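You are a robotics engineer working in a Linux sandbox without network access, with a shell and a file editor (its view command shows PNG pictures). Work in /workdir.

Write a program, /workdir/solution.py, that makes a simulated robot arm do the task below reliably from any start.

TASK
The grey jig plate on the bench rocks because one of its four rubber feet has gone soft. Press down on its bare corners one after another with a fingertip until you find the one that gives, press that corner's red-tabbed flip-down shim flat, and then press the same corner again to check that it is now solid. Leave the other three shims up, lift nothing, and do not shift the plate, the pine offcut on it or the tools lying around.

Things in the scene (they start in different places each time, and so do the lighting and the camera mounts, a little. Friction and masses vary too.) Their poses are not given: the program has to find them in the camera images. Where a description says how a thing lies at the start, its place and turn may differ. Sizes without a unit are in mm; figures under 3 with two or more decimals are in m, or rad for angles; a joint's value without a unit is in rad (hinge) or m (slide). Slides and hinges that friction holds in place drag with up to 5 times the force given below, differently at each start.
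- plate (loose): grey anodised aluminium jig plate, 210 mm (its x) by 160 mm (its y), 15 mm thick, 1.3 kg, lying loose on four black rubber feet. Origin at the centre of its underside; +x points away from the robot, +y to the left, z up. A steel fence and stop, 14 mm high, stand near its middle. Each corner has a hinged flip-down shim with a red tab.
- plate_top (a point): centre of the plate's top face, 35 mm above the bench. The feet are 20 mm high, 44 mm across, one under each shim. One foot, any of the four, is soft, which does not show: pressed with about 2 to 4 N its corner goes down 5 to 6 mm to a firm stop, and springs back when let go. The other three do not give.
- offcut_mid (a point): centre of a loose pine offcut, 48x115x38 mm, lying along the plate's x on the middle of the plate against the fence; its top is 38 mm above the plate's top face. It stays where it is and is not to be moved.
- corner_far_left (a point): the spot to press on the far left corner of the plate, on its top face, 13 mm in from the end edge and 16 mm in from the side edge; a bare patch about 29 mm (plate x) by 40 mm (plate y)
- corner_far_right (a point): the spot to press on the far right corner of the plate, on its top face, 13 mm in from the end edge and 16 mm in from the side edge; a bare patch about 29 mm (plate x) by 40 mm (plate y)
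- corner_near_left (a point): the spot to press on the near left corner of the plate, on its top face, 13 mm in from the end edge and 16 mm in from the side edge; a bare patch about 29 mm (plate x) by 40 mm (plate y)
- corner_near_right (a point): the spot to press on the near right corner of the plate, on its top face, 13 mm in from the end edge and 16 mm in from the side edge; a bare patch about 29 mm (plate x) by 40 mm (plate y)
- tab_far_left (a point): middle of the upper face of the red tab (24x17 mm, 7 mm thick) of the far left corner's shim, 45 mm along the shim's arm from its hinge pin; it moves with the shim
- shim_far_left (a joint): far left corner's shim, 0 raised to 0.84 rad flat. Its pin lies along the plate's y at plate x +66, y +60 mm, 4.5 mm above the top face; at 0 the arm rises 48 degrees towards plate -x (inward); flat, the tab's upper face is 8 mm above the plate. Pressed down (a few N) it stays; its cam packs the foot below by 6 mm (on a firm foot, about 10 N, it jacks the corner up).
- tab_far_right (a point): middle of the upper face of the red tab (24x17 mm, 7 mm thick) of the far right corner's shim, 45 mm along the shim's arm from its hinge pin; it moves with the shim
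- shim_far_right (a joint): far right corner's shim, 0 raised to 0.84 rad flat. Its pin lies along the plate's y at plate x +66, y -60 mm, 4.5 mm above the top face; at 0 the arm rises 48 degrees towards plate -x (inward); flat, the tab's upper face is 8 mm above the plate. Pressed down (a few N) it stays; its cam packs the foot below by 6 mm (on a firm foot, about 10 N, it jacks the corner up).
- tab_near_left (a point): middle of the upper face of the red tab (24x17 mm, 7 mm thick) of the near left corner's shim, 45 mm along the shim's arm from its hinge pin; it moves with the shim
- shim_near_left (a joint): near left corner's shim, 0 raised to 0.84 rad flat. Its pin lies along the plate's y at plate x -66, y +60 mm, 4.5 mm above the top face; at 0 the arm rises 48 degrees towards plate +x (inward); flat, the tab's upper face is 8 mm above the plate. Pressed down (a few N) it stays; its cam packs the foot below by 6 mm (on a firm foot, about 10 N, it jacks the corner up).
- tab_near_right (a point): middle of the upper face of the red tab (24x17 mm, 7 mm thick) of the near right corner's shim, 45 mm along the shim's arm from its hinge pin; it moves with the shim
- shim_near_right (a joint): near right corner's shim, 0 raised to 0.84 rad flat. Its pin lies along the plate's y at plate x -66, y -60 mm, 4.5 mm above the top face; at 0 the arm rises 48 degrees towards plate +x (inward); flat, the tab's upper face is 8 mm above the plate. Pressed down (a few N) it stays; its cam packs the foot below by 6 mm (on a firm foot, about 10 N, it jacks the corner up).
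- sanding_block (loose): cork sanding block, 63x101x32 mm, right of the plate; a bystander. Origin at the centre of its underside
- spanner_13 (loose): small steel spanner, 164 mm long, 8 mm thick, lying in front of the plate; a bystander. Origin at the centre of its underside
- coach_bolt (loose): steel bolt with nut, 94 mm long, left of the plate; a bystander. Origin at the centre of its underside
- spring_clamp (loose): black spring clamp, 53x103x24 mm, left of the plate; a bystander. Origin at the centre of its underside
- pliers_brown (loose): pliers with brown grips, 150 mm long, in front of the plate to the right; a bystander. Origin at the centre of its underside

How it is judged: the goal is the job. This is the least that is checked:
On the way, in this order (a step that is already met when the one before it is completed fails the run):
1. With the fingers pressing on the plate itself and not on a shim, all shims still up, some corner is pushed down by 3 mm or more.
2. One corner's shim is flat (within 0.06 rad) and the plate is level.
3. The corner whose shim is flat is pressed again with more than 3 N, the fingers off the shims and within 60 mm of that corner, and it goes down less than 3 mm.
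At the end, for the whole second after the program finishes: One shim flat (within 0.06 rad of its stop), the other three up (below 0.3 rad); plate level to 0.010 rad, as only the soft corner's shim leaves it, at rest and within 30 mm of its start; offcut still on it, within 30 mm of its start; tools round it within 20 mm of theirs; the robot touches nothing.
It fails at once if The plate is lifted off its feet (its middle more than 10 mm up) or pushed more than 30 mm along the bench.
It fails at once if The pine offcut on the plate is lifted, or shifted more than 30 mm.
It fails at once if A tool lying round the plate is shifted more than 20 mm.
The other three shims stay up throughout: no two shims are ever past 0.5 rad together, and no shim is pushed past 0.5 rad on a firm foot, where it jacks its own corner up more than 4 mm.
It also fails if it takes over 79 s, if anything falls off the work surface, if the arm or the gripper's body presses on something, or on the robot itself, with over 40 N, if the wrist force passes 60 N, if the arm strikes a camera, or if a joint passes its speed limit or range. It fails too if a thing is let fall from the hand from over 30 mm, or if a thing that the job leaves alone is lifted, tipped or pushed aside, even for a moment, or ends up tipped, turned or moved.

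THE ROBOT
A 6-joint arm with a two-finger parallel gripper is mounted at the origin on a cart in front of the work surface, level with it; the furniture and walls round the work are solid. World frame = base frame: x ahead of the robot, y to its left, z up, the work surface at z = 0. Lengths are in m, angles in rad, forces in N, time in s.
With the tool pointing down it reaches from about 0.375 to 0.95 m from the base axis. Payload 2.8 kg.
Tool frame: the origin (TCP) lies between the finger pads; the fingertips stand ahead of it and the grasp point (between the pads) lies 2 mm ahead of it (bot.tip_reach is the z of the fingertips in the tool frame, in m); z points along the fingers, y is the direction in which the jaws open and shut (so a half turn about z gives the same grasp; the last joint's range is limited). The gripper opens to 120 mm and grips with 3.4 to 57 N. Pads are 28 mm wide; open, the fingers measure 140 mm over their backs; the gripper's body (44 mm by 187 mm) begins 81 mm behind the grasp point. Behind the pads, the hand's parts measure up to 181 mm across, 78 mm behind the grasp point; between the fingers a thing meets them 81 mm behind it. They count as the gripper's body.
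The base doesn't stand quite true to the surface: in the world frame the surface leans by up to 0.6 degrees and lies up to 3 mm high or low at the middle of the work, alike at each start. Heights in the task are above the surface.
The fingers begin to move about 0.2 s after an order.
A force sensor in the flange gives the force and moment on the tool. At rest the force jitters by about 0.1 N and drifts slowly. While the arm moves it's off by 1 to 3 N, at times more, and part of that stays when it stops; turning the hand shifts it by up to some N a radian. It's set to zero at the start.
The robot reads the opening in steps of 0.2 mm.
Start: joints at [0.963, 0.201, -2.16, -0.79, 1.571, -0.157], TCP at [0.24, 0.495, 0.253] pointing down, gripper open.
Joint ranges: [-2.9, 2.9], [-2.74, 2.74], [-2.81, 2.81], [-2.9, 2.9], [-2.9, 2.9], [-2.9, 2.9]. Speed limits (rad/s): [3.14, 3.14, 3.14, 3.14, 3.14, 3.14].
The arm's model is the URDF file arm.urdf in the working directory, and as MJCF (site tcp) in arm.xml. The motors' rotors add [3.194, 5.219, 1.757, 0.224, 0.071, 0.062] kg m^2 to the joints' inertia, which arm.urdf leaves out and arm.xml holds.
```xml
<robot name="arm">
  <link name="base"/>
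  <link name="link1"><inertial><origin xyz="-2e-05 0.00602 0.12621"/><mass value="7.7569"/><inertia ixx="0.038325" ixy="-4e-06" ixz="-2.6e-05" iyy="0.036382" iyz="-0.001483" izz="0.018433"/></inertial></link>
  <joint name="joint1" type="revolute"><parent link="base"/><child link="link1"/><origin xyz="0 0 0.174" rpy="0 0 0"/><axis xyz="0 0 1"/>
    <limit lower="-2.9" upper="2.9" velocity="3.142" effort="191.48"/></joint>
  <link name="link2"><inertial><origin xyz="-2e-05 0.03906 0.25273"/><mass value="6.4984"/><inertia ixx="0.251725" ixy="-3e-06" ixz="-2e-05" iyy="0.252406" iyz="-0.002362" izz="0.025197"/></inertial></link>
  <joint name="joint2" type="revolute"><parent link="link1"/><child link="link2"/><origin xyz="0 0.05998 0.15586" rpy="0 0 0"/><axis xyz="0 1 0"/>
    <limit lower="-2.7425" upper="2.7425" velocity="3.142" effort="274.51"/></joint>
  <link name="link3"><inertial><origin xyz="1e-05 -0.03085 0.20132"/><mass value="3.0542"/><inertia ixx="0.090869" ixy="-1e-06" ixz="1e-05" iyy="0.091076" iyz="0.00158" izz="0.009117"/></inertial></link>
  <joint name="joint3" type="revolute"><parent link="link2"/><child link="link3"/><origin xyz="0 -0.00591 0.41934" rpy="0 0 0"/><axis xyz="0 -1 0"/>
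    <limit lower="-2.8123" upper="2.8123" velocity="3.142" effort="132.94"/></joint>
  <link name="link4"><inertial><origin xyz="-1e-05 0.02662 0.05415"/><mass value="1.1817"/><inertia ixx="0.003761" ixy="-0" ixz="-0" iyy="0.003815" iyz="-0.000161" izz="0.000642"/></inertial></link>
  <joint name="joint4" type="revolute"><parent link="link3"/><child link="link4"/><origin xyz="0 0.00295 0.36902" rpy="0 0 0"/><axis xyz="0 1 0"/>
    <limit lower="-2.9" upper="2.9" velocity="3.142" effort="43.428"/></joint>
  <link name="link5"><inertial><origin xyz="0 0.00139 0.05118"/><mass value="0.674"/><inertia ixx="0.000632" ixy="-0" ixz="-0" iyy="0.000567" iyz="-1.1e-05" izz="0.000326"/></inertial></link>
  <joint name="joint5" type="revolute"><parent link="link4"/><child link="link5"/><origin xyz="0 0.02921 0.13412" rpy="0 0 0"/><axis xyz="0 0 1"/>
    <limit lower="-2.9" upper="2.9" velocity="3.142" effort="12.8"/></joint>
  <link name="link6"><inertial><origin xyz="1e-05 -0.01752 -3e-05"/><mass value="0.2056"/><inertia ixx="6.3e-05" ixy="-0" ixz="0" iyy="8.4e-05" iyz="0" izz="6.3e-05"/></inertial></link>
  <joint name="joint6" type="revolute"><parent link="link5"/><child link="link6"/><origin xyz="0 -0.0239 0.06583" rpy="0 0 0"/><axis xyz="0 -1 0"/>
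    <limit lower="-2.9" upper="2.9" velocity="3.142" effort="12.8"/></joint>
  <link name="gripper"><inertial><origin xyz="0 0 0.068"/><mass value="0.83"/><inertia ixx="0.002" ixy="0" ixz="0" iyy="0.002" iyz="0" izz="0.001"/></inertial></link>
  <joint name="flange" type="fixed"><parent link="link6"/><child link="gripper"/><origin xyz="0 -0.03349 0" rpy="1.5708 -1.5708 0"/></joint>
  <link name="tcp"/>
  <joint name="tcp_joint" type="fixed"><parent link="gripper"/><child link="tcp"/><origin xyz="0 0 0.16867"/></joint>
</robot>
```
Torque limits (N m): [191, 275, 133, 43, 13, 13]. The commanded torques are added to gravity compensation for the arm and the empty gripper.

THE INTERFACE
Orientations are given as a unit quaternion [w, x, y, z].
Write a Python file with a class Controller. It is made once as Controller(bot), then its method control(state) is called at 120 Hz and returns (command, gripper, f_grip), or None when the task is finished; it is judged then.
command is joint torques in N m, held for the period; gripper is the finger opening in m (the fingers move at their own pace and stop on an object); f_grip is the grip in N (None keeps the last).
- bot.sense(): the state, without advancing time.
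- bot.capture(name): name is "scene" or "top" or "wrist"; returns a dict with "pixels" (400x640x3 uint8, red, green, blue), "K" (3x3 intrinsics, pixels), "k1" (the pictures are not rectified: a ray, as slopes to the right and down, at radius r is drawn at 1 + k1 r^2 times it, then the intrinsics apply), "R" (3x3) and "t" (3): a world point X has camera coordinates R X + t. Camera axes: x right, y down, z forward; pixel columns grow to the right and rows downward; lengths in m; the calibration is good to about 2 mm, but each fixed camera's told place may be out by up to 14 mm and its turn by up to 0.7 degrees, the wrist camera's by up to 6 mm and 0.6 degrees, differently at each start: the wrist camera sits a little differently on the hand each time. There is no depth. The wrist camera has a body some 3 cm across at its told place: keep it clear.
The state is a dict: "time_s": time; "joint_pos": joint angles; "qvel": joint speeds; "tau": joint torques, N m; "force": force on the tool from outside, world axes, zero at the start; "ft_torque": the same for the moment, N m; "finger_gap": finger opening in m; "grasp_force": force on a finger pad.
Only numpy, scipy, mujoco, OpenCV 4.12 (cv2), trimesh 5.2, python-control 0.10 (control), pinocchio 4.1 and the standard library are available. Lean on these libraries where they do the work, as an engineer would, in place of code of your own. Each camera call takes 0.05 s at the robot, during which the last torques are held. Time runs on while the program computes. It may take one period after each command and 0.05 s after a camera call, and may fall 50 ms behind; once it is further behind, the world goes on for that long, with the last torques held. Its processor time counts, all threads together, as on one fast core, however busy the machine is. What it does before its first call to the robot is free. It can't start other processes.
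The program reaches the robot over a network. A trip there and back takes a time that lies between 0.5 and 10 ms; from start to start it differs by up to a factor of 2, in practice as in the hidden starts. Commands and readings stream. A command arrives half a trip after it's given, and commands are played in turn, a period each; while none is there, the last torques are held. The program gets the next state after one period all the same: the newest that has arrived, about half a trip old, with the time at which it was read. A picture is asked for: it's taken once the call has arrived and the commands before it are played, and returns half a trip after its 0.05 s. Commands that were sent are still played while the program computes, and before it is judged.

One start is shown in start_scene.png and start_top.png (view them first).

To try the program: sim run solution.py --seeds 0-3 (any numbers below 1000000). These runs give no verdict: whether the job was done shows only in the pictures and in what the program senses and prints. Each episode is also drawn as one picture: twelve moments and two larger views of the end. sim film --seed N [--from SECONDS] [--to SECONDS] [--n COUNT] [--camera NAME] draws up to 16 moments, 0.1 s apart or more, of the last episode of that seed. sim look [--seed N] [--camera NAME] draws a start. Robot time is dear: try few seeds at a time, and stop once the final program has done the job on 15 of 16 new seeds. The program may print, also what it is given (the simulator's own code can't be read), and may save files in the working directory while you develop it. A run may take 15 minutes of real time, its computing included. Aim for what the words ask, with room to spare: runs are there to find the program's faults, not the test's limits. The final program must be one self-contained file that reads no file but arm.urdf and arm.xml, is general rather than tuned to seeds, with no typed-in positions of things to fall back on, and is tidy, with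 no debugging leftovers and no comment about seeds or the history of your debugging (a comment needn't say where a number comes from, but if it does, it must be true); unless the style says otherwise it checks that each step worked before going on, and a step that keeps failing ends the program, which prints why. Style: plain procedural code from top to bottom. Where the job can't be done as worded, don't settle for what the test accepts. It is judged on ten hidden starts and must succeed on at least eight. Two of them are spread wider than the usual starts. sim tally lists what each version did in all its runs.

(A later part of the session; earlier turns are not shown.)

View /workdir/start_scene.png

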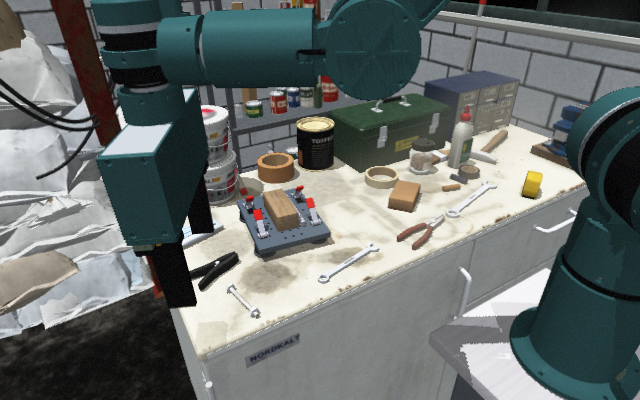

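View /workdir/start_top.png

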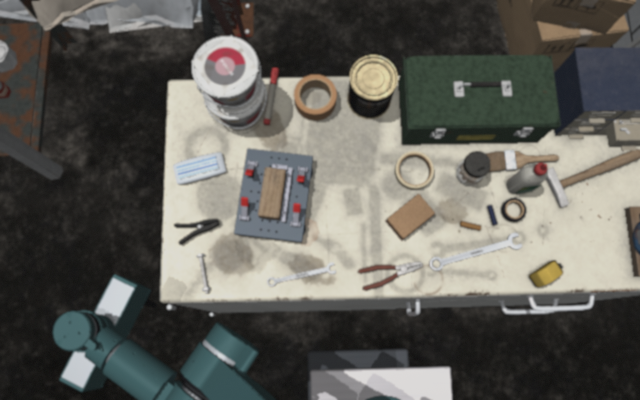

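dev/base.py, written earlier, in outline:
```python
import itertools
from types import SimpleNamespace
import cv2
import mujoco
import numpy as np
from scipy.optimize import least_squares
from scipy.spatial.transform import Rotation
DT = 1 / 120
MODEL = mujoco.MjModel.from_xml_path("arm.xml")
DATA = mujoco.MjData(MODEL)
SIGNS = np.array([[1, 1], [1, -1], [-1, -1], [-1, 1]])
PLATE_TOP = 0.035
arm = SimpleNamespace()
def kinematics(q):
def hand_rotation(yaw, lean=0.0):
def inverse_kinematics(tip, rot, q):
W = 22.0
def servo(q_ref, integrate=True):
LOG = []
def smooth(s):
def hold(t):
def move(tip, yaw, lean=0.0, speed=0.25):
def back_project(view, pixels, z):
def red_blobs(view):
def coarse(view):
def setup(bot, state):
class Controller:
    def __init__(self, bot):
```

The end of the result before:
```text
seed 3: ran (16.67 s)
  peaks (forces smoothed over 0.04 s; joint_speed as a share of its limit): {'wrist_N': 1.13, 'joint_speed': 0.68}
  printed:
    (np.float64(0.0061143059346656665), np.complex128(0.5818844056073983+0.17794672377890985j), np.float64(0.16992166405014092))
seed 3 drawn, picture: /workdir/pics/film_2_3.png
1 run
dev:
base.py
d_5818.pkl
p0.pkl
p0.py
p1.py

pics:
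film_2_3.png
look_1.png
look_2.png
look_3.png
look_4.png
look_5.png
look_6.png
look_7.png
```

```bash
cd /workdir; python3 -c "
import pickle,numpy as np,cv2
import matplotlib; matplotlib.use('Agg'); import matplotlib.pyplot as P
d=pickle.load(open('dev/d_5818.pkl','rb'))
im=[v['pixels'][...,::-1] for v in d['views']+d['ex']];im.append(im[0]*0)
cv2.imwrite('m.png',np.vstack([np.hstack(im[i:i+2]) for i in (0,2,4,6)]))
L=d['log'];f,a=P.subplots(4,figsize=(14,12))
a[0].plot(L[1:,0],1e3*(L[1:,1:4]-L[:-1,4:7]));a[1].plot(L[:,0],L[:,7:10]);a[2].plot(L[:,0],L[:,10:16]);a[3].plot(L[:,0],L[:,16:22])
for x in a:x.grid()
P.tight_layout();P.savefig('g.png')
"
```

View /workdir/m.png

View /workdir/g.png

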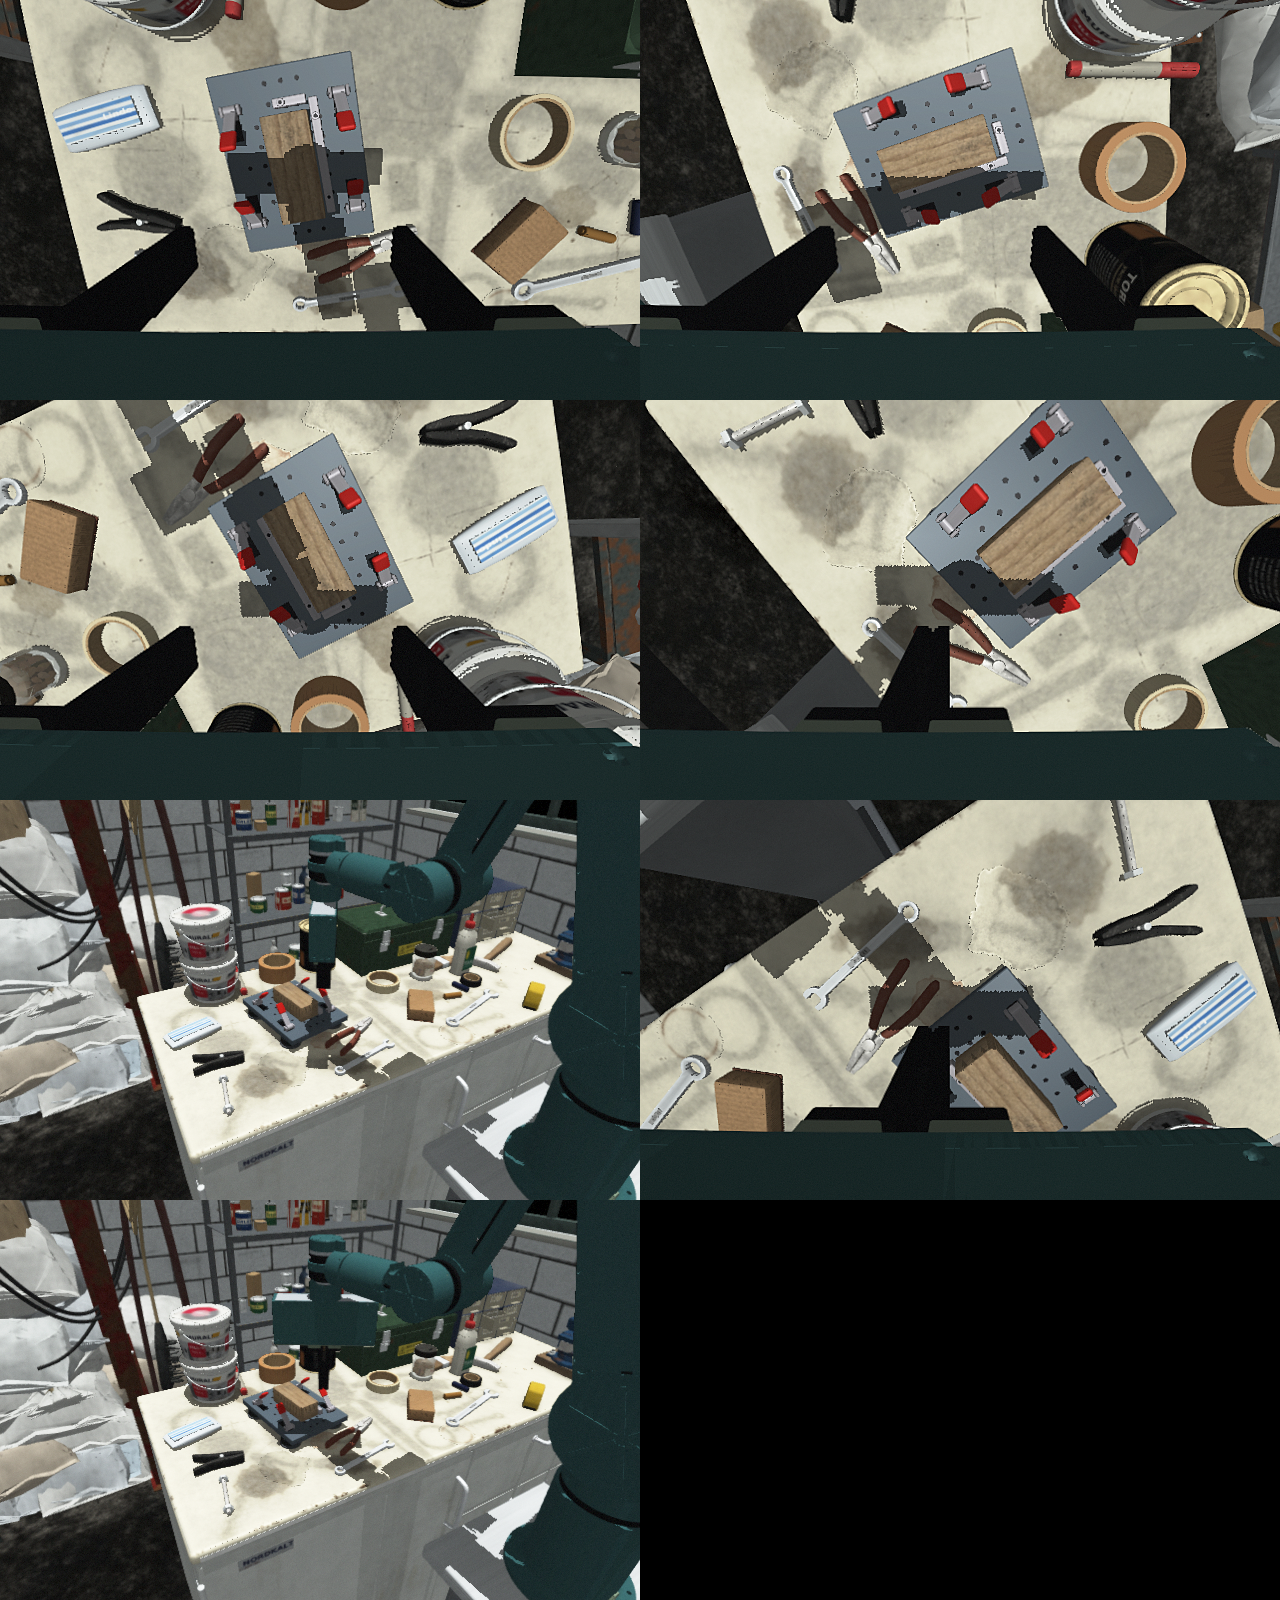

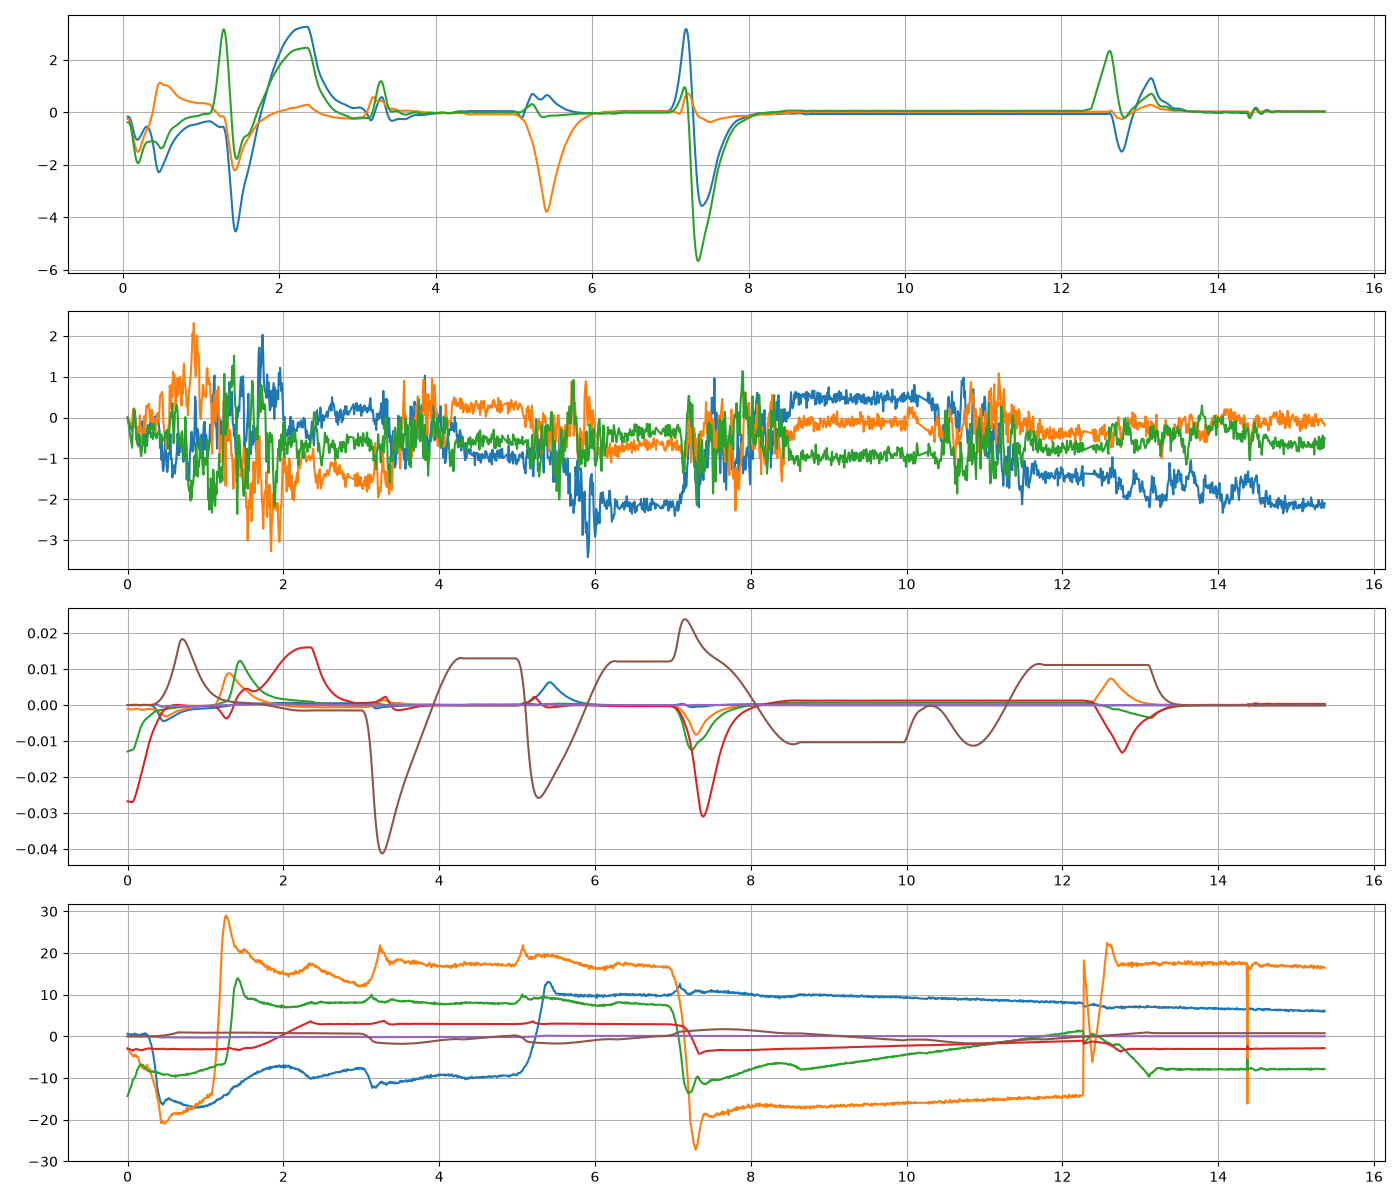

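```bash
cd /workdir; cat > dev/fit.py <<'E'
import sys,pickle; sys.path.insert(0,'dev')
from base import *
np.set_printoptions(precision=2,suppress=True,linewidth=150)
d=pickle.load(open(sys.argv[1],'rb'))
TABS=np.c_[SIGNS*[0.066-0.045*np.cos(.84),0.06],np.full(4,0.0045+0.045*np.sin(.84))]
def world(p,pts): return Rotation.from_euler('z',p[3]).apply(pts)+p[:3]
def project(v,X,m=np.zeros(6)):
    c=Rotation.from_rotvec(m[3:]).apply(X@v['R'].T+v['t'])+m[:3]
    return cv2.projectPoints(c,np.zeros(3),np.zeros(3),v['K'],np.array([v['k1'],0,0,0]))[0][:,0]
c=coarse(d['top']);p0=np.array([c[1].real,c[1].imag,.035,c[2]])
obs=[]
for v in d['views']:
    b=red_blobs(v);pr=project(v,world(p0,TABS));obs.append(b[np.linalg.norm(pr[:,None]-b,axis=2).argmin(1)])
def res(x):
    return np.r_[np.concatenate([(project(v,world(x,TABS),x[4:])-o).ravel() for v,o in zip(d['views'],obs)])/.7,x[4:7]/.004,x[7:]/.007,(x[2]-.035)/.003]
r=least_squares(res,np.r_[p0,np.zeros(6)],x_scale=.01);print(p0*1e3,r.x*1e3,r.fun,np.sqrt(np.diag(np.linalg.inv(r.jac.T@r.jac)))*1e3,sep='\n')
out=[]
for v in d['views']:
    im=cv2.resize(v['pixels'][...,::-1],None,fx=3,fy=3,interpolation=cv2.INTER_CUBIC)
    f=lambda P:np.round((project(v,world(r.x,P),r.x[4:])+.5)*3-.5).astype(np.int32)
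    cv2.polylines(im,[f(np.c_[SIGNS*[.105,.08],np.zeros(4)])],True,(0,255,0))
    for P in (TABS,np.c_[SIGNS*[.092,.064],np.zeros(4)],np.c_[SIGNS*[.066,.06],np.full(4,.0045)]):
        for q in f(P):cv2.circle(im,tuple(map(int,q)),2,(0,255,255),-1)
    out.append(im[50:850,560:1280])
cv2.imwrite('m.png',np.hstack(out))
L=d['log']
for j in range(6):
    m=np.abs(L[:,22+j])>.005
    if m.sum()>10: print(j,np.linalg.lstsq(np.c_[np.sign(L[m,22+j]),L[m,22+j]],L[m,16+j],rcond=None)[0])
print(np.abs(L[:,20]).max())
E
python3 dev/fit.py dev/d_5818.pkl
```

View /workdir/m.png

```text
[581.88 177.95  35.   169.92]
[581.02 188.72  34.59 170.11  -0.77   0.94   1.01   1.35  -3.69  -0.96]
[ 0.34 -0.48 -1.2  -1.69 -0.3   2.37  1.2  -0.24  0.66  0.16  1.21 -1.04 -2.07  0.24  0.06  0.79 -0.13  0.65  1.96  1.27 -0.7  -1.88 -0.86 -0.06
 -0.19  0.24  0.25  0.19 -0.53 -0.14 -0.14]
[0.24 0.24 2.42 7.61 1.8  1.87 2.4  6.01 5.98 6.96]
0 [10.    5.37]
1 [17.37  7.75]
2 [8.05 2.82]
3 [2.98 0.94]
5 [0.78 0.44]
0.284786832223253
```

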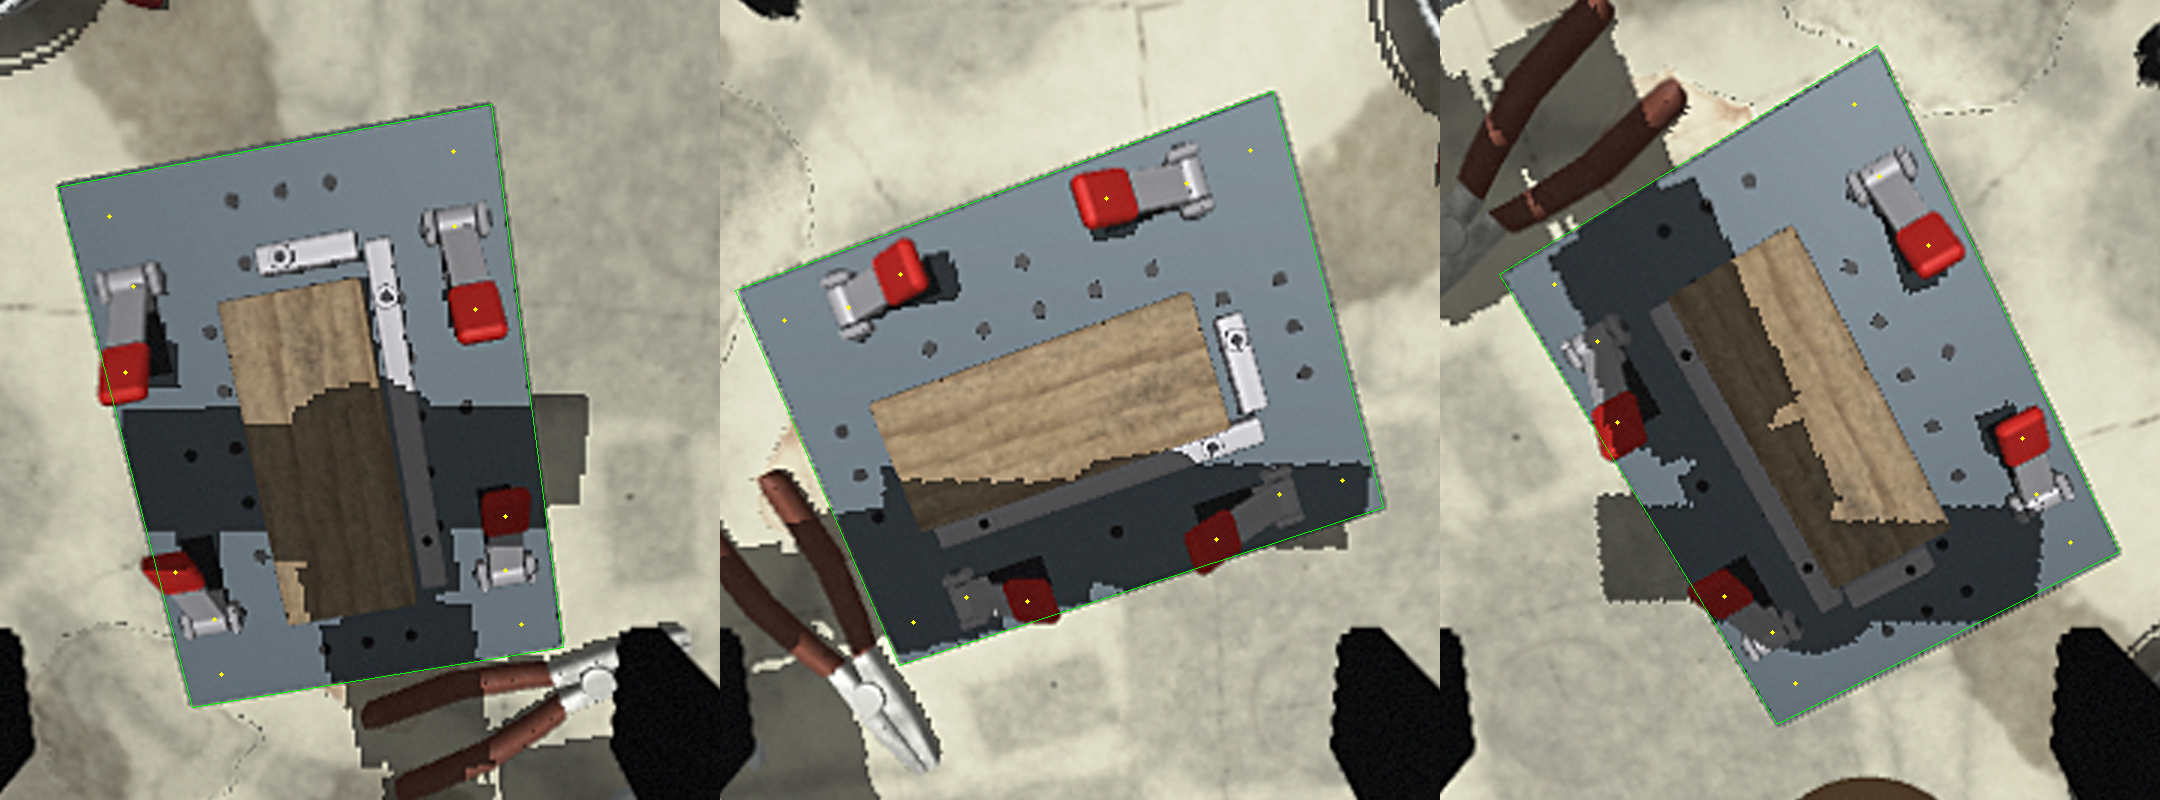

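```bash
cd /workdir; for s in $(seq 10 39); do sim look --seed $s --camera top >/dev/null; done; cat > dev/tub.py <<'E'
import sys,pickle,glob; sys.path.insert(0,'dev')
from base import *
np.set_printoptions(precision=3,suppress=True,linewidth=150)
d=pickle.load(open('dev/d_5818.pkl','rb'))
for z in(.18,.2,.22,.24,.26): print(z,back_project(d['top'],[[238,57],[238,91],[272,57]],z).ravel(),back_project(d['ex'][3],[[201,112]],z))
ims=[]
for i in range(8,38):
    im=cv2.imread(f'pics/look_{i}.png') if glob.glob(f'pics/look_{i}.png') else None
    if im is None: continue
    v=dict(d['top'],pixels=im[...,::-1]);c=coarse(v)
    print(i,np.array([c[0],c[1].real,c[1].imag,c[2]]), np.round(c[1]+np.exp(1j*c[2])*(.095+.064j),3));ims.append(im[20:300,160:400])
while len(ims)%6:ims.append(ims[0]*0)
cv2.imwrite('m.png',np.vstack([np.hstack(ims[i:i+6]) for i in range(0,len(ims),6)]))
E
ls pics | tr '\n' ' '; python3 dev/tub.py
```

View /workdir/m.png

```text
film_2_3.png look_1.png look_10.png look_11.png look_12.png look_13.png look_14.png look_15.png look_16.png look_17.png look_18.png look_19.png look_2.png look_20.png look_21.png look_22.png look_23.png look_24.png look_25.png look_26.png look_27.png look_28.png look_29.png look_3.png look_30.png look_31.png look_32.png look_33.png look_34.png look_35.png look_36.png look_37.png look_4.png look_5.png look_6.png look_7.png look_8.png look_9.png 0.18 [0.812 0.323 0.18  0.732 0.322 0.18  0.811 0.248 0.18 ] [[0.92  0.305 0.18 ]]
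0.2 [0.803 0.32  0.2   0.724 0.319 0.2   0.802 0.246 0.2  ] [[0.863 0.318 0.2  ]]
0.22 [0.794 0.317 0.22  0.717 0.316 0.22  0.792 0.245 0.22 ] [[0.805 0.33  0.22 ]]
0.24 [0.784 0.314 0.24  0.709 0.313 0.24  0.783 0.243 0.24 ] [[0.748 0.343 0.24 ]]
0.26 [0.775 0.311 0.26  0.701 0.31  0.26  0.774 0.241 0.26 ] [[0.691 0.355 0.26 ]]
8 [ 0.005  0.518  0.179 -0.074] (0.617+0.236j)
9 [ 0.007  0.519  0.104 -0.508] (0.633+0.113j)
10 [ 0.006  0.581  0.115 -0.212] (0.687+0.158j)
11 [0.006 0.559 0.068 0.392] (0.622+0.164j)
12 [0.006 0.473 0.205 0.332] (0.542+0.296j)
13 [ 0.006  0.524  0.153 -0.022] (0.62+0.214j)
14 [0.006 0.538 0.204 0.382] (0.603+0.299j)
15 [ 0.005  0.565  0.111 -0.446] (0.678+0.128j)
16 [ 0.006  0.565  0.184 -0.347] (0.676+0.212j)
17 [ 0.005  0.424  0.318 -0.012] (0.52+0.38j)
18 [0.004 0.532 0.138 0.364] (0.597+0.231j)
19 [ 0.006  0.525  0.193 -0.328] (0.636+0.223j)
20 [0.007 0.532 0.136 0.063] (0.623+0.206j)
21 [ 0.007  0.48   0.304 -0.181] (0.585+0.35j)
22 [0.005 0.58  0.071 0.153] (0.664+0.149j)
23 [ 0.007  0.576  0.199 -0.29 ] (0.685+0.234j)
24 [ 0.006  0.551  0.129 -0.159] (0.655+0.177j)
25 [ 0.006  0.575  0.111 -0.216] (0.682+0.153j)
26 [0.006 0.473 0.308 0.165] (0.556+0.386j)
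27 [0.006 0.498 0.067 0.081] (0.588+0.139j)
28 [0.007 0.545 0.144 0.075] (0.635+0.215j)
29 [0.005 0.608 0.109 0.124] (0.694+0.184j)
30 [0.003 0.513 0.147 0.108] (0.601+0.221j)
31 [0.006 0.489 0.238 0.083] (0.578+0.31j)
32 [0.004 0.474 0.321 0.272] (0.548+0.408j)
33 [0.007 0.532 0.227 0.091] (0.621+0.299j)
34 [ 0.005  0.557  0.154 -0.258] (0.665+0.191j)
35 [0.005 0.54  0.193 0.134] (0.626+0.269j)
36 [ 0.007  0.557  0.111 -0.227] (0.664+0.152j)
37 [0.005 0.571 0.193 0.024] (0.665+0.259j)
```

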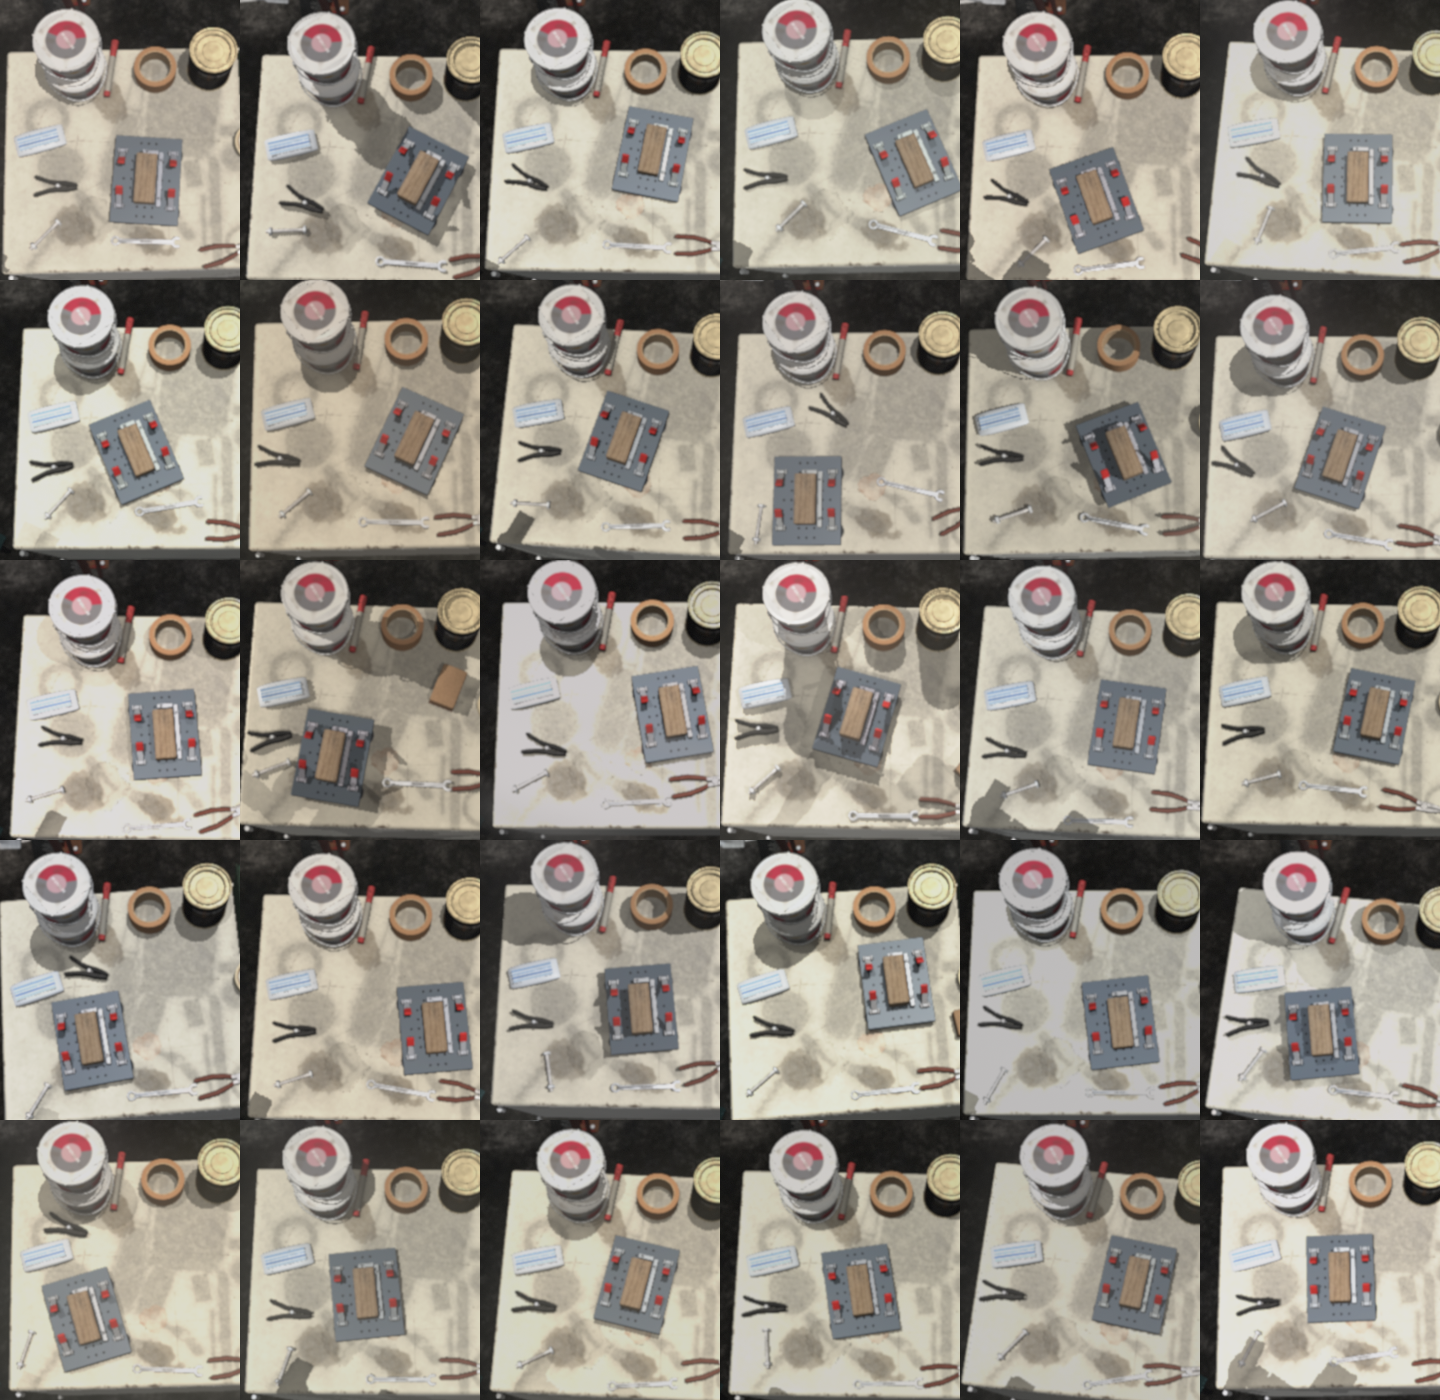

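```bash
cd /workdir; cat > solution.py <<'E'
"""Find the jig plate's soft corner by pressing, flip its shim flat, and press again.

The job is the generator do_job(), which reads from top to bottom. Each `yield` below it
sends one torque command and receives the next state.
"""
import itertools
from types import SimpleNamespace

import cv2
import mujoco
import numpy as np
from scipy.optimize import least_squares
from scipy.spatial.transform import Rotation

# The plate, in its own axes with the origin at the centre of its top face.
PLATE_TOP = 0.035
CORNER_NAMES = ["near left", "near right", "far right", "far left"]
CORNER_SIGNS = np.array([[-1, 1, 1], [-1, -1, 1], [1, -1, 1], [1, 1, 1]])
PRESS_SPOT = np.array([0.092, 0.064, 0.0])
HINGE = np.array([0.066, 0.060, 0.0045])
SHIM_RISE = 0.84
TAB_MIDDLE, TAB_END = 0.045, 0.057
TAB_FLAT_HEIGHT = 0.008

# The arm.
DT = 1 / 120
BANDWIDTH = 22.0
INTEGRAL_RATE = 4.0
DRY_FRICTION = np.array([10.0, 17.0, 8.0, 3.0, 0.8, 0.8])
VISCOUS_FRICTION = np.array([5.0, 7.0, 3.0, 1.0, 0.4, 0.4])
SHOULDER_OFFSET = 0.086
MAX_WRIST_TURN = 2.8
OPEN_GAP = 0.12
FINGER_HALF_WIDTH = 0.014

# The job. Heights are those of the fingertips above the plate.
LOOK_HEIGHT = 0.165
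TRAVEL_HEIGHT = 0.080
APPROACH_HEIGHT = 0.012
PRESS_LEAN = 0.35
PRESS_SPEED = 0.007
TOUCH_FORCE = 1.0
PRESS_FORCE = 7.0
SHIM_FORCES = (14.0, 24.0)
SOFT_GIVE = 0.002

MODEL = mujoco.MjModel.from_xml_path("arm.xml")
MODEL.opt.gravity[:] = 0  # The robot adds its own gravity compensation.
DATA = mujoco.MjData(MODEL)
UP = np.array([0.0, 0.0, 1.0])


class StepFailed(Exception):
    """A step did not work, and the job cannot go on."""


# ---------------------------------------------------------------- Motion

def kinematics(arm, q):
    """Position, rotation and Jacobian of the point between the fingertips."""
    DATA.qpos[:] = q
    mujoco.mj_kinematics(MODEL, DATA)
    mujoco.mj_comPos(MODEL, DATA)
    rotation = DATA.site("tcp").xmat.reshape(3, 3).copy()
    tip = DATA.site("tcp").xpos + arm.bot.tip_reach * rotation[:, 2]
    jacobian = np.zeros((6, 6))
    mujoco.mj_jac(MODEL, DATA, jacobian[:3], jacobian[3:], tip, MODEL.body("gripper").id)
    return tip, rotation, jacobian


def hand_rotation(yaw, lean):
    """Fingers down, camera side towards `yaw`, and the wrist leaning that way by `lean`."""
    return Rotation.from_euler("xyz", [np.pi, lean, yaw]).as_matrix()


def inverse_kinematics(arm, pose, q):
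    """Joint angles near q for a pose (x, y, z, yaw, lean)."""
    wanted = hand_rotation(*pose[3:])
    for _ in range(10):
        tip, rotation, jacobian = kinematics(arm, q)
        error = np.r_[pose[:3] - tip, Rotation.from_matrix(wanted @ rotation.T).as_rotvec()]
        q = q + np.linalg.solve(jacobian, error)
        if np.abs(error).max() < 1e-4:
            break
    if np.any(np.abs(q) > MODEL.jnt_range[:, 1] - 0.02):
        raise StepFailed("the plate is out of the arm's reach")
    return q


def start_arm(bot, state):
    """The arm's latest state together with what the servo remembers."""
    arm = SimpleNamespace(bot=bot, state=state, gap=OPEN_GAP, v_ref=np.zeros(6), integral=np.zeros(6))
    tip, rotation, _ = kinematics(arm, state["joint_pos"])
    arm.pose = np.r_[tip, np.arctan2(rotation[1, 0], rotation[0, 0]), 0.0]
    arm.q_ref = inverse_kinematics(arm, arm.pose, state["joint_pos"])
    return arm


def servo(arm, pose):
    """Track a pose for one period: computed torque with friction feed-forward."""
    moving = not np.array_equal(pose, arm.pose)
    q_ref = inverse_kinematics(arm, pose, arm.q_ref) if moving else arm.q_ref
    v_ref = (q_ref - arm.q_ref) / DT
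    error = arm.q_ref - arm.state["joint_pos"]
    if moving:  # At rest it would only wind up against stiction or a contact.
        arm.integral += INTEGRAL_RATE * error * DT
    DATA.qpos[:] = arm.state["joint_pos"]
    DATA.qvel[:] = v_ref
    DATA.qacc[:] = (np.clip((v_ref - arm.v_ref) / DT, -10, 10)
                    + BANDWIDTH**2 * (error + arm.integral)
                    + 1.6 * BANDWIDTH * (v_ref - arm.state["qvel"]))
    mujoco.mj_inverse(MODEL, DATA)
    torque = DATA.qfrc_inverse + DRY_FRICTION * np.tanh(v_ref / 0.002) + VISCOUS_FRICTION * v_ref
    arm.pose, arm.q_ref, arm.v_ref = pose, q_ref, v_ref
    arm.state = yield torque, arm.gap, None


def hold(arm, seconds):
    """Keep still, and return the mean upward force on the hand."""
    forces = []
    for _ in range(round(seconds / DT)):
        yield from servo(arm, arm.pose)
        forces.append(arm.state["force"][2])
    return np.mean(forces)


def move(arm, goal, speed=0.2):
    """Minimum-jerk straight move to a pose, at a mean speed of at most `speed`."""
    start, change = arm.pose, goal - arm.pose
    seconds = max(0.7, np.linalg.norm(change[:3]) / speed, abs(change[3]) / 1.0, abs(change[4]) / 0.5)
    for s in np.linspace(0, 1, round(seconds / DT))[1:]:
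        yield from servo(arm, start + change * s**3 * (10 - 15 * s + 6 * s**2))


def rise(arm, plate):
    """Go straight up until the fingers are clear of everything on the plate."""
    yield from move(arm, np.r_[arm.pose[:2], plate[2] + TRAVEL_HEIGHT, arm.pose[3:]], speed=0.1)


def push(arm, path, force_limit):
    """Follow a path of poses, a period each, until the upward force reaches the limit, and dwell there.

    The first 0.4 s must be in free air, where the force sensor's offset is taken.
    Returns the fingertip heights and forces on the way, and the force held at the end.
    """
    heights, forces, offset = [], [], None
    for pose in path:
        yield from servo(arm, pose)
        heights.append(kinematics(arm, arm.state["joint_pos"])[0][2])
        forces.append(arm.state["force"][2])
        if len(forces) <= 0.4 / DT:
            offset = np.median(forces)
        if np.mean(forces[-3:]) - offset > force_limit:
            break
    held = yield from hold(arm, 0.6)
    return np.array(heights), np.array(forces) - offset, held - offset


def working_yaw(point):
    """Hand yaw that keeps the camera on the robot's side, as nearly as the last joint allows."""
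    base_angle = np.arctan2(point[1], point[0]) - np.arcsin(SHOULDER_OFFSET / np.hypot(*point[:2]))
    return min(np.pi, base_angle + MAX_WRIST_TURN)


# ---------------------------------------------------------------- Vision

def to_world(plate, points):
    """Plate coordinates to world coordinates, for a plate pose (x, y, z, yaw)."""
    return Rotation.from_euler("z", plate[3]).apply(points) + plate[:3]


def tab_centres(elevation):
    """The four tabs' centres in plate coordinates, with their arms raised by `elevation`."""
    return CORNER_SIGNS * (HINGE + TAB_MIDDLE * np.array([-np.cos(elevation), 0, np.sin(elevation)]))


def project(view, points, mount_error):
    """Pixels of world points, for a camera that is off its told pose by (shift, rotation vector)."""
    distortion = np.array([view["k1"], 0, 0, 0])
    in_camera = points @ view["R"].T + view["t"]
    return cv2.projectPoints(in_camera, mount_error[3:], mount_error[:3], view["K"], distortion)[0][:, 0]


def back_project(view, pixels, height):
    """Where the rays through the pixels cross a level plane."""
    slopes = cv2.undistortPoints(pixels[:, None], view["K"], np.array([view["k1"], 0, 0, 0]))[:, 0]
    rays = np.c_[slopes, np.ones(len(slopes))] @ view["R"]
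    eye = -view["R"].T @ view["t"]
    return eye + rays * (height - eye[2]) / rays[:, 2:]


def red_blobs(view, ratio):
    """Centres of the patches whose red exceeds `ratio` times their green and blue."""
    red, green, blue = cv2.split(view["pixels"].astype(np.float32))
    other = np.maximum(green, blue)
    mask = (red > ratio * other) & (red > other + 20)
    _, _, stats, centres = cv2.connectedComponentsWithStats(mask.astype(np.uint8))
    areas = stats[1:, cv2.CC_STAT_AREA]
    largest = np.argsort(-areas)[:20]
    return centres[1:][largest[areas[largest] >= 6]]


def match_tabs(view, blobs):
    """Pick the four blobs that best form the raised tabs' rectangle.

    Returns the worst tab's misfit in m, the plate pose and the tabs' pixels.
    Points on the bench are complex numbers here, so that a turn is a product.
    """
    tabs = tab_centres(SHIM_RISE)
    pattern = tabs @ [1, 1j, 0]
    points = back_project(view, blobs, PLATE_TOP + tabs[0, 2]) @ [1, 1j, 0]
    best = (np.inf, None, None)
    for a, b in itertools.permutations(points, 2):
        turn = (a - b) / (pattern[0] - pattern[2])
        if abs(abs(turn) - 1) > 0.12 or turn.real < 0:
            continue
        distances = np.abs(((a + b) / 2 + turn * pattern)[:, None] - points)
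        misfit, chosen = distances.min(axis=1).max(), distances.argmin(axis=1)
        if misfit < best[0]:
            centre = points[chosen].mean()
            yaw = np.angle(np.vdot(pattern, points[chosen] - centre))
            best = (misfit, np.array([centre.real, centre.imag, PLATE_TOP, yaw]), blobs[chosen])
    return best


def find_tabs(arm, camera):
    """Take a picture and find the four raised tabs. Returns (view, plate pose, pixels) or None."""
    yield from hold(arm, 0.25)
    view = arm.bot.capture(camera)
    for ratio in (2.2, 1.8, 1.5, 1.3):
        yield from hold(arm, 0.05)
        blobs = red_blobs(view, ratio)
        if len(blobs) >= 4:
            misfit, plate, pixels = match_tabs(view, blobs)
            if misfit < 0.008:
                return view, plate, pixels
    return None


def fit_plate(sightings):
    """Fit the plate pose and the wrist camera's mount error to views taken at different hand yaws."""
    tabs = tab_centres(SHIM_RISE)

    def pixel_errors(x):
        return np.ravel([project(view, to_world(x[:4], tabs), x[4:]) - pixels for view, _, pixels in sightings])

    def residuals(x):
        return np.r_[pixel_errors(x), (x[2] - PLATE_TOP) / 0.002, x[4:7] / 0.004, x[7:] / 0.007]

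    x = least_squares(residuals, np.r_[sightings[0][1], np.zeros(6)], x_scale=0.01, loss="soft_l1", ftol=1e-4).x
    return x[:4], x[4:], np.sqrt(np.mean(pixel_errors(x) ** 2))


# ---------------------------------------------------------------- The steps

def look_pose(plate, yaw):
    """Hand pose from which the wrist camera sees the whole plate."""
    return np.r_[plate[:3] + [-0.035 * np.cos(yaw), -0.035 * np.sin(yaw), LOOK_HEIGHT], yaw, 0.0]


def locate_plate(arm):
    """Find the plate roughly from above, then closely with the wrist camera."""
    for _ in range(3):
        sighting = yield from find_tabs(arm, "top")
        if sighting:
            break
    else:
        raise StepFailed("the top camera does not show the four red tabs")
    rough = sighting[1]

    last_yaw = working_yaw(rough) - 0.1
    sightings = []
    for turn in (2.8, 1.4, 0.0, 2.1, 0.7):
        yield from move(arm, look_pose(rough, last_yaw - turn))
        sighting = yield from find_tabs(arm, "wrist")
        if sighting:
            sightings.append(sighting)
        if len(sightings) == 3:
            break
    else:
        raise StepFailed("the wrist camera does not show the four red tabs")
    plate, mount_error, pixel_error = fit_plate(sightings)
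    if pixel_error > 3:
        raise StepFailed(f"the views of the plate disagree by {pixel_error:.1f} pixels")
    print(f"plate at x {plate[0]:.3f}, y {plate[1]:.3f}, z {plate[2]:.3f}, yaw {plate[3]:.2f}"
          f" (fit {pixel_error:.1f} px)")
    yield from move(arm, look_pose(plate, last_yaw))
    return plate, mount_error


def press_corner(arm, plate, corner):
    """Press a bare corner. Returns how far it gave and the plate's height there before it did.

    The hand leans in over the plate, clear of what stands round it, and presses with a fingertip edge.
    """
    spot = to_world(plate, CORNER_SIGNS[corner] * PRESS_SPOT)
    yaw, lean = working_yaw(spot), CORNER_SIGNS[corner, 0] * PRESS_LEAN
    edge = np.sign(lean) * FINGER_HALF_WIDTH * hand_rotation(yaw, lean)[:, 0]

    def pose_at(height):
        return np.r_[spot - edge + height * UP, yaw, lean]

    yield from move(arm, pose_at(TRAVEL_HEIGHT))
    yield from move(arm, pose_at(APPROACH_HEIGHT + 0.002), speed=0.08)
    path = map(pose_at, np.arange(APPROACH_HEIGHT + 0.002, -0.018, -PRESS_SPEED * DT))
    heights, forces, held = yield from push(arm, path, PRESS_FORCE)
    yield from rise(arm, plate)
    if held < 4:
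        raise StepFailed(f"the {CORNER_NAMES[corner]} corner pushed back with only {held:.1f} N")

    touch = heights[np.flatnonzero(forces < TOUCH_FORCE)[-1]]
    give = touch - heights[-1]
    print(f"{CORNER_NAMES[corner]} corner: gave {give * 1000:.1f} mm under {held:.1f} N")
    return give, touch + edge[2]


def press_shim(arm, plate, corner, force_limit):
    """Swing a shim down, following its tab's arc. Returns the height at which the fingertips stopped."""
    yaw = working_yaw(to_world(plate, CORNER_SIGNS[corner] * HINGE))

    def pose_at(elevation):
        # The fingers run slightly ahead of the tab inwards, so that friction cannot jam the hinge.
        inward = 0.068 * np.cos(max(elevation, 0) + 0.06) - 0.016
        height = TAB_FLAT_HEIGHT + TAB_END * np.sin(elevation)
        point = CORNER_SIGNS[corner] * [HINGE[0] - inward, HINGE[1], height]
        return np.r_[to_world(plate, point), yaw, 0.0]

    elevations = np.r_[np.arange(1.2, 0.1, -0.35 * DT), np.arange(0.1, -0.2, -0.14 * DT)]
    start = pose_at(elevations[0])
    yield from move(arm, np.r_[start[:2], plate[2] + TRAVEL_HEIGHT, start[3:]])
    yield from move(arm, start)
    heights, _, held = yield from push(arm, map(pose_at, elevations), force_limit)
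    yield from rise(arm, plate)
    print(f"{CORNER_NAMES[corner]} shim: pressed with {held:.1f} N"
          f" to {(heights[-1] - plate[2]) * 1000:.1f} mm above the plate")
    return heights[-1]


def do_job(bot, state):
    arm = start_arm(bot, state)
    plate, mount_error = yield from locate_plate(arm)
    arm.gap = 0.0
    yield from hold(arm, 1.0)

    for corner in range(4):
        give, surface = yield from press_corner(arm, plate, corner)
        print("surface", surface)
        if give > SOFT_GIVE:
            break
    else:
        raise StepFailed("none of the corners gives")

    yield from press_shim(arm, plate, corner, SHIM_FORCES[0])
    give, surface = yield from press_corner(arm, plate, corner)
    print("surface", surface)
    yield from move(arm, look_pose(plate, working_yaw(plate) - 0.1))
    yield from hold(arm, 0.3)
    arm.bot.capture("wrist")


class Controller:
    def __init__(self, bot):
        self.bot = bot
        self.job = None

    def control(self, state):
        try:
            if self.job is None:
                self.job = do_job(self.bot, state)
                return next(self.job)
            return self.job.send(state)
        except StepFailed as reason:
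            print(f"stopped: {reason}")
        except StopIteration:
            pass
        return None
E
cat > dev/wrap.txt <<'E'

import pickle
_C=Controller; _push=push; _servo=servo
REC=dict(log=[],views=[],push=[])
def push(arm,path,lim):
    t=arm.state['time_s']; r=yield from _push(arm,path,lim); REC['push'].append((t,arm.state['time_s'])+r); return r
def servo(arm,pose):
    s=arm.state; REC['log'].append(np.r_[s['time_s'],kinematics(arm,s['joint_pos'])[0],arm.pose[:3],s['force'],s['joint_pos'],s['finger_gap']])
    yield from _servo(arm,pose)
class _B:
    def __init__(s,b): s.b=b; s.tip_reach=b.tip_reach
    def capture(s,n):
        v=s.b.capture(n); REC['views'].append(v); return v
class Controller(_C):
    def __init__(s,b): super().__init__(_B(b))
    def control(s,st):
        r=super().control(st)
        if r is None:
            n='dev/r_%d.pkl'%(abs(REC['views'][0]['t'][0])*1e6); print(n); pickle.dump(REC,open(n,'wb'))
        return r
E
cat > dev/plot.py <<'E'
import sys,pickle,numpy as np
import matplotlib; matplotlib.use('Agg'); import matplotlib.pyplot as P
fs=sys.argv[1:];f,a=P.subplots(len(fs),3,figsize=(20,4.5*len(fs)),squeeze=False,width_ratios=[2,2,1.5])
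for n,x in zip(fs,a):
    d=pickle.load(open(n,'rb'));L=np.array(d['log'])
    x[0].plot(L[:,0],1e3*(L[:,1:4]-L[:,4:7]));x[1].plot(L[:,0],L[:,7:10])
    for p in d['push']:x[2].plot(p[2]*1e3,p[3])
    for y in x:y.grid()
P.tight_layout();P.savefig('g.png',dpi=90)
E
cat solution.py dev/wrap.txt > dev/t.py; sim run dev/t.py --seeds 3,25
```

```text
seed 3: ran (28.18 s)
  peaks (forces smoothed over 0.04 s; joint_speed as a share of its limit): {'wrist_N': 16.93, 'joint_speed': 0.63}
  printed:
    plate at x 0.581, y 0.189, z 0.035, yaw 0.17 (fit 0.8 px)
    near left corner: gave 6.3 mm under 7.7 N
    surface 0.035015702838912637
    near left shim: pressed with 14.6 N to 8.3 mm above the plate
    near left corner: gave 0.7 mm under 7.4 N
    surface 0.03500082871993358
    dev/r_153286.pkl
seed 25: ran (43.06 s)
  peaks (forces smoothed over 0.04 s; joint_speed as a share of its limit): {'wrist_N': 16.06, 'joint_speed': 0.63}
  printed:
    plate at x 0.573, y 0.194, z 0.035, yaw -0.25 (fit 0.6 px)
    near left corner: gave 0.3 mm under 7.6 N
    surface 0.03548732295860461
    near right corner: gave 0.3 mm under 7.7 N
    surface 0.034460485348979115
    far right corner: gave 0.2 mm under 7.2 N
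    surface 0.03549099105300972
    far left corner: gave 6.2 mm under 7.1 N
    surface 0.03646706776810514
    far left shim: pressed with 14.5 N to 8.7 mm above the plate
    far left corner: gave 0.8 mm under 7.2 N
    surface 0.03649229956578675
    dev/r_123316.pkl
seed 3 drawn, picture: /workdir/pics/film_4_3.png
seed 25 drawn, picture: /workdir/pics/film_4_25.png
2 run
```

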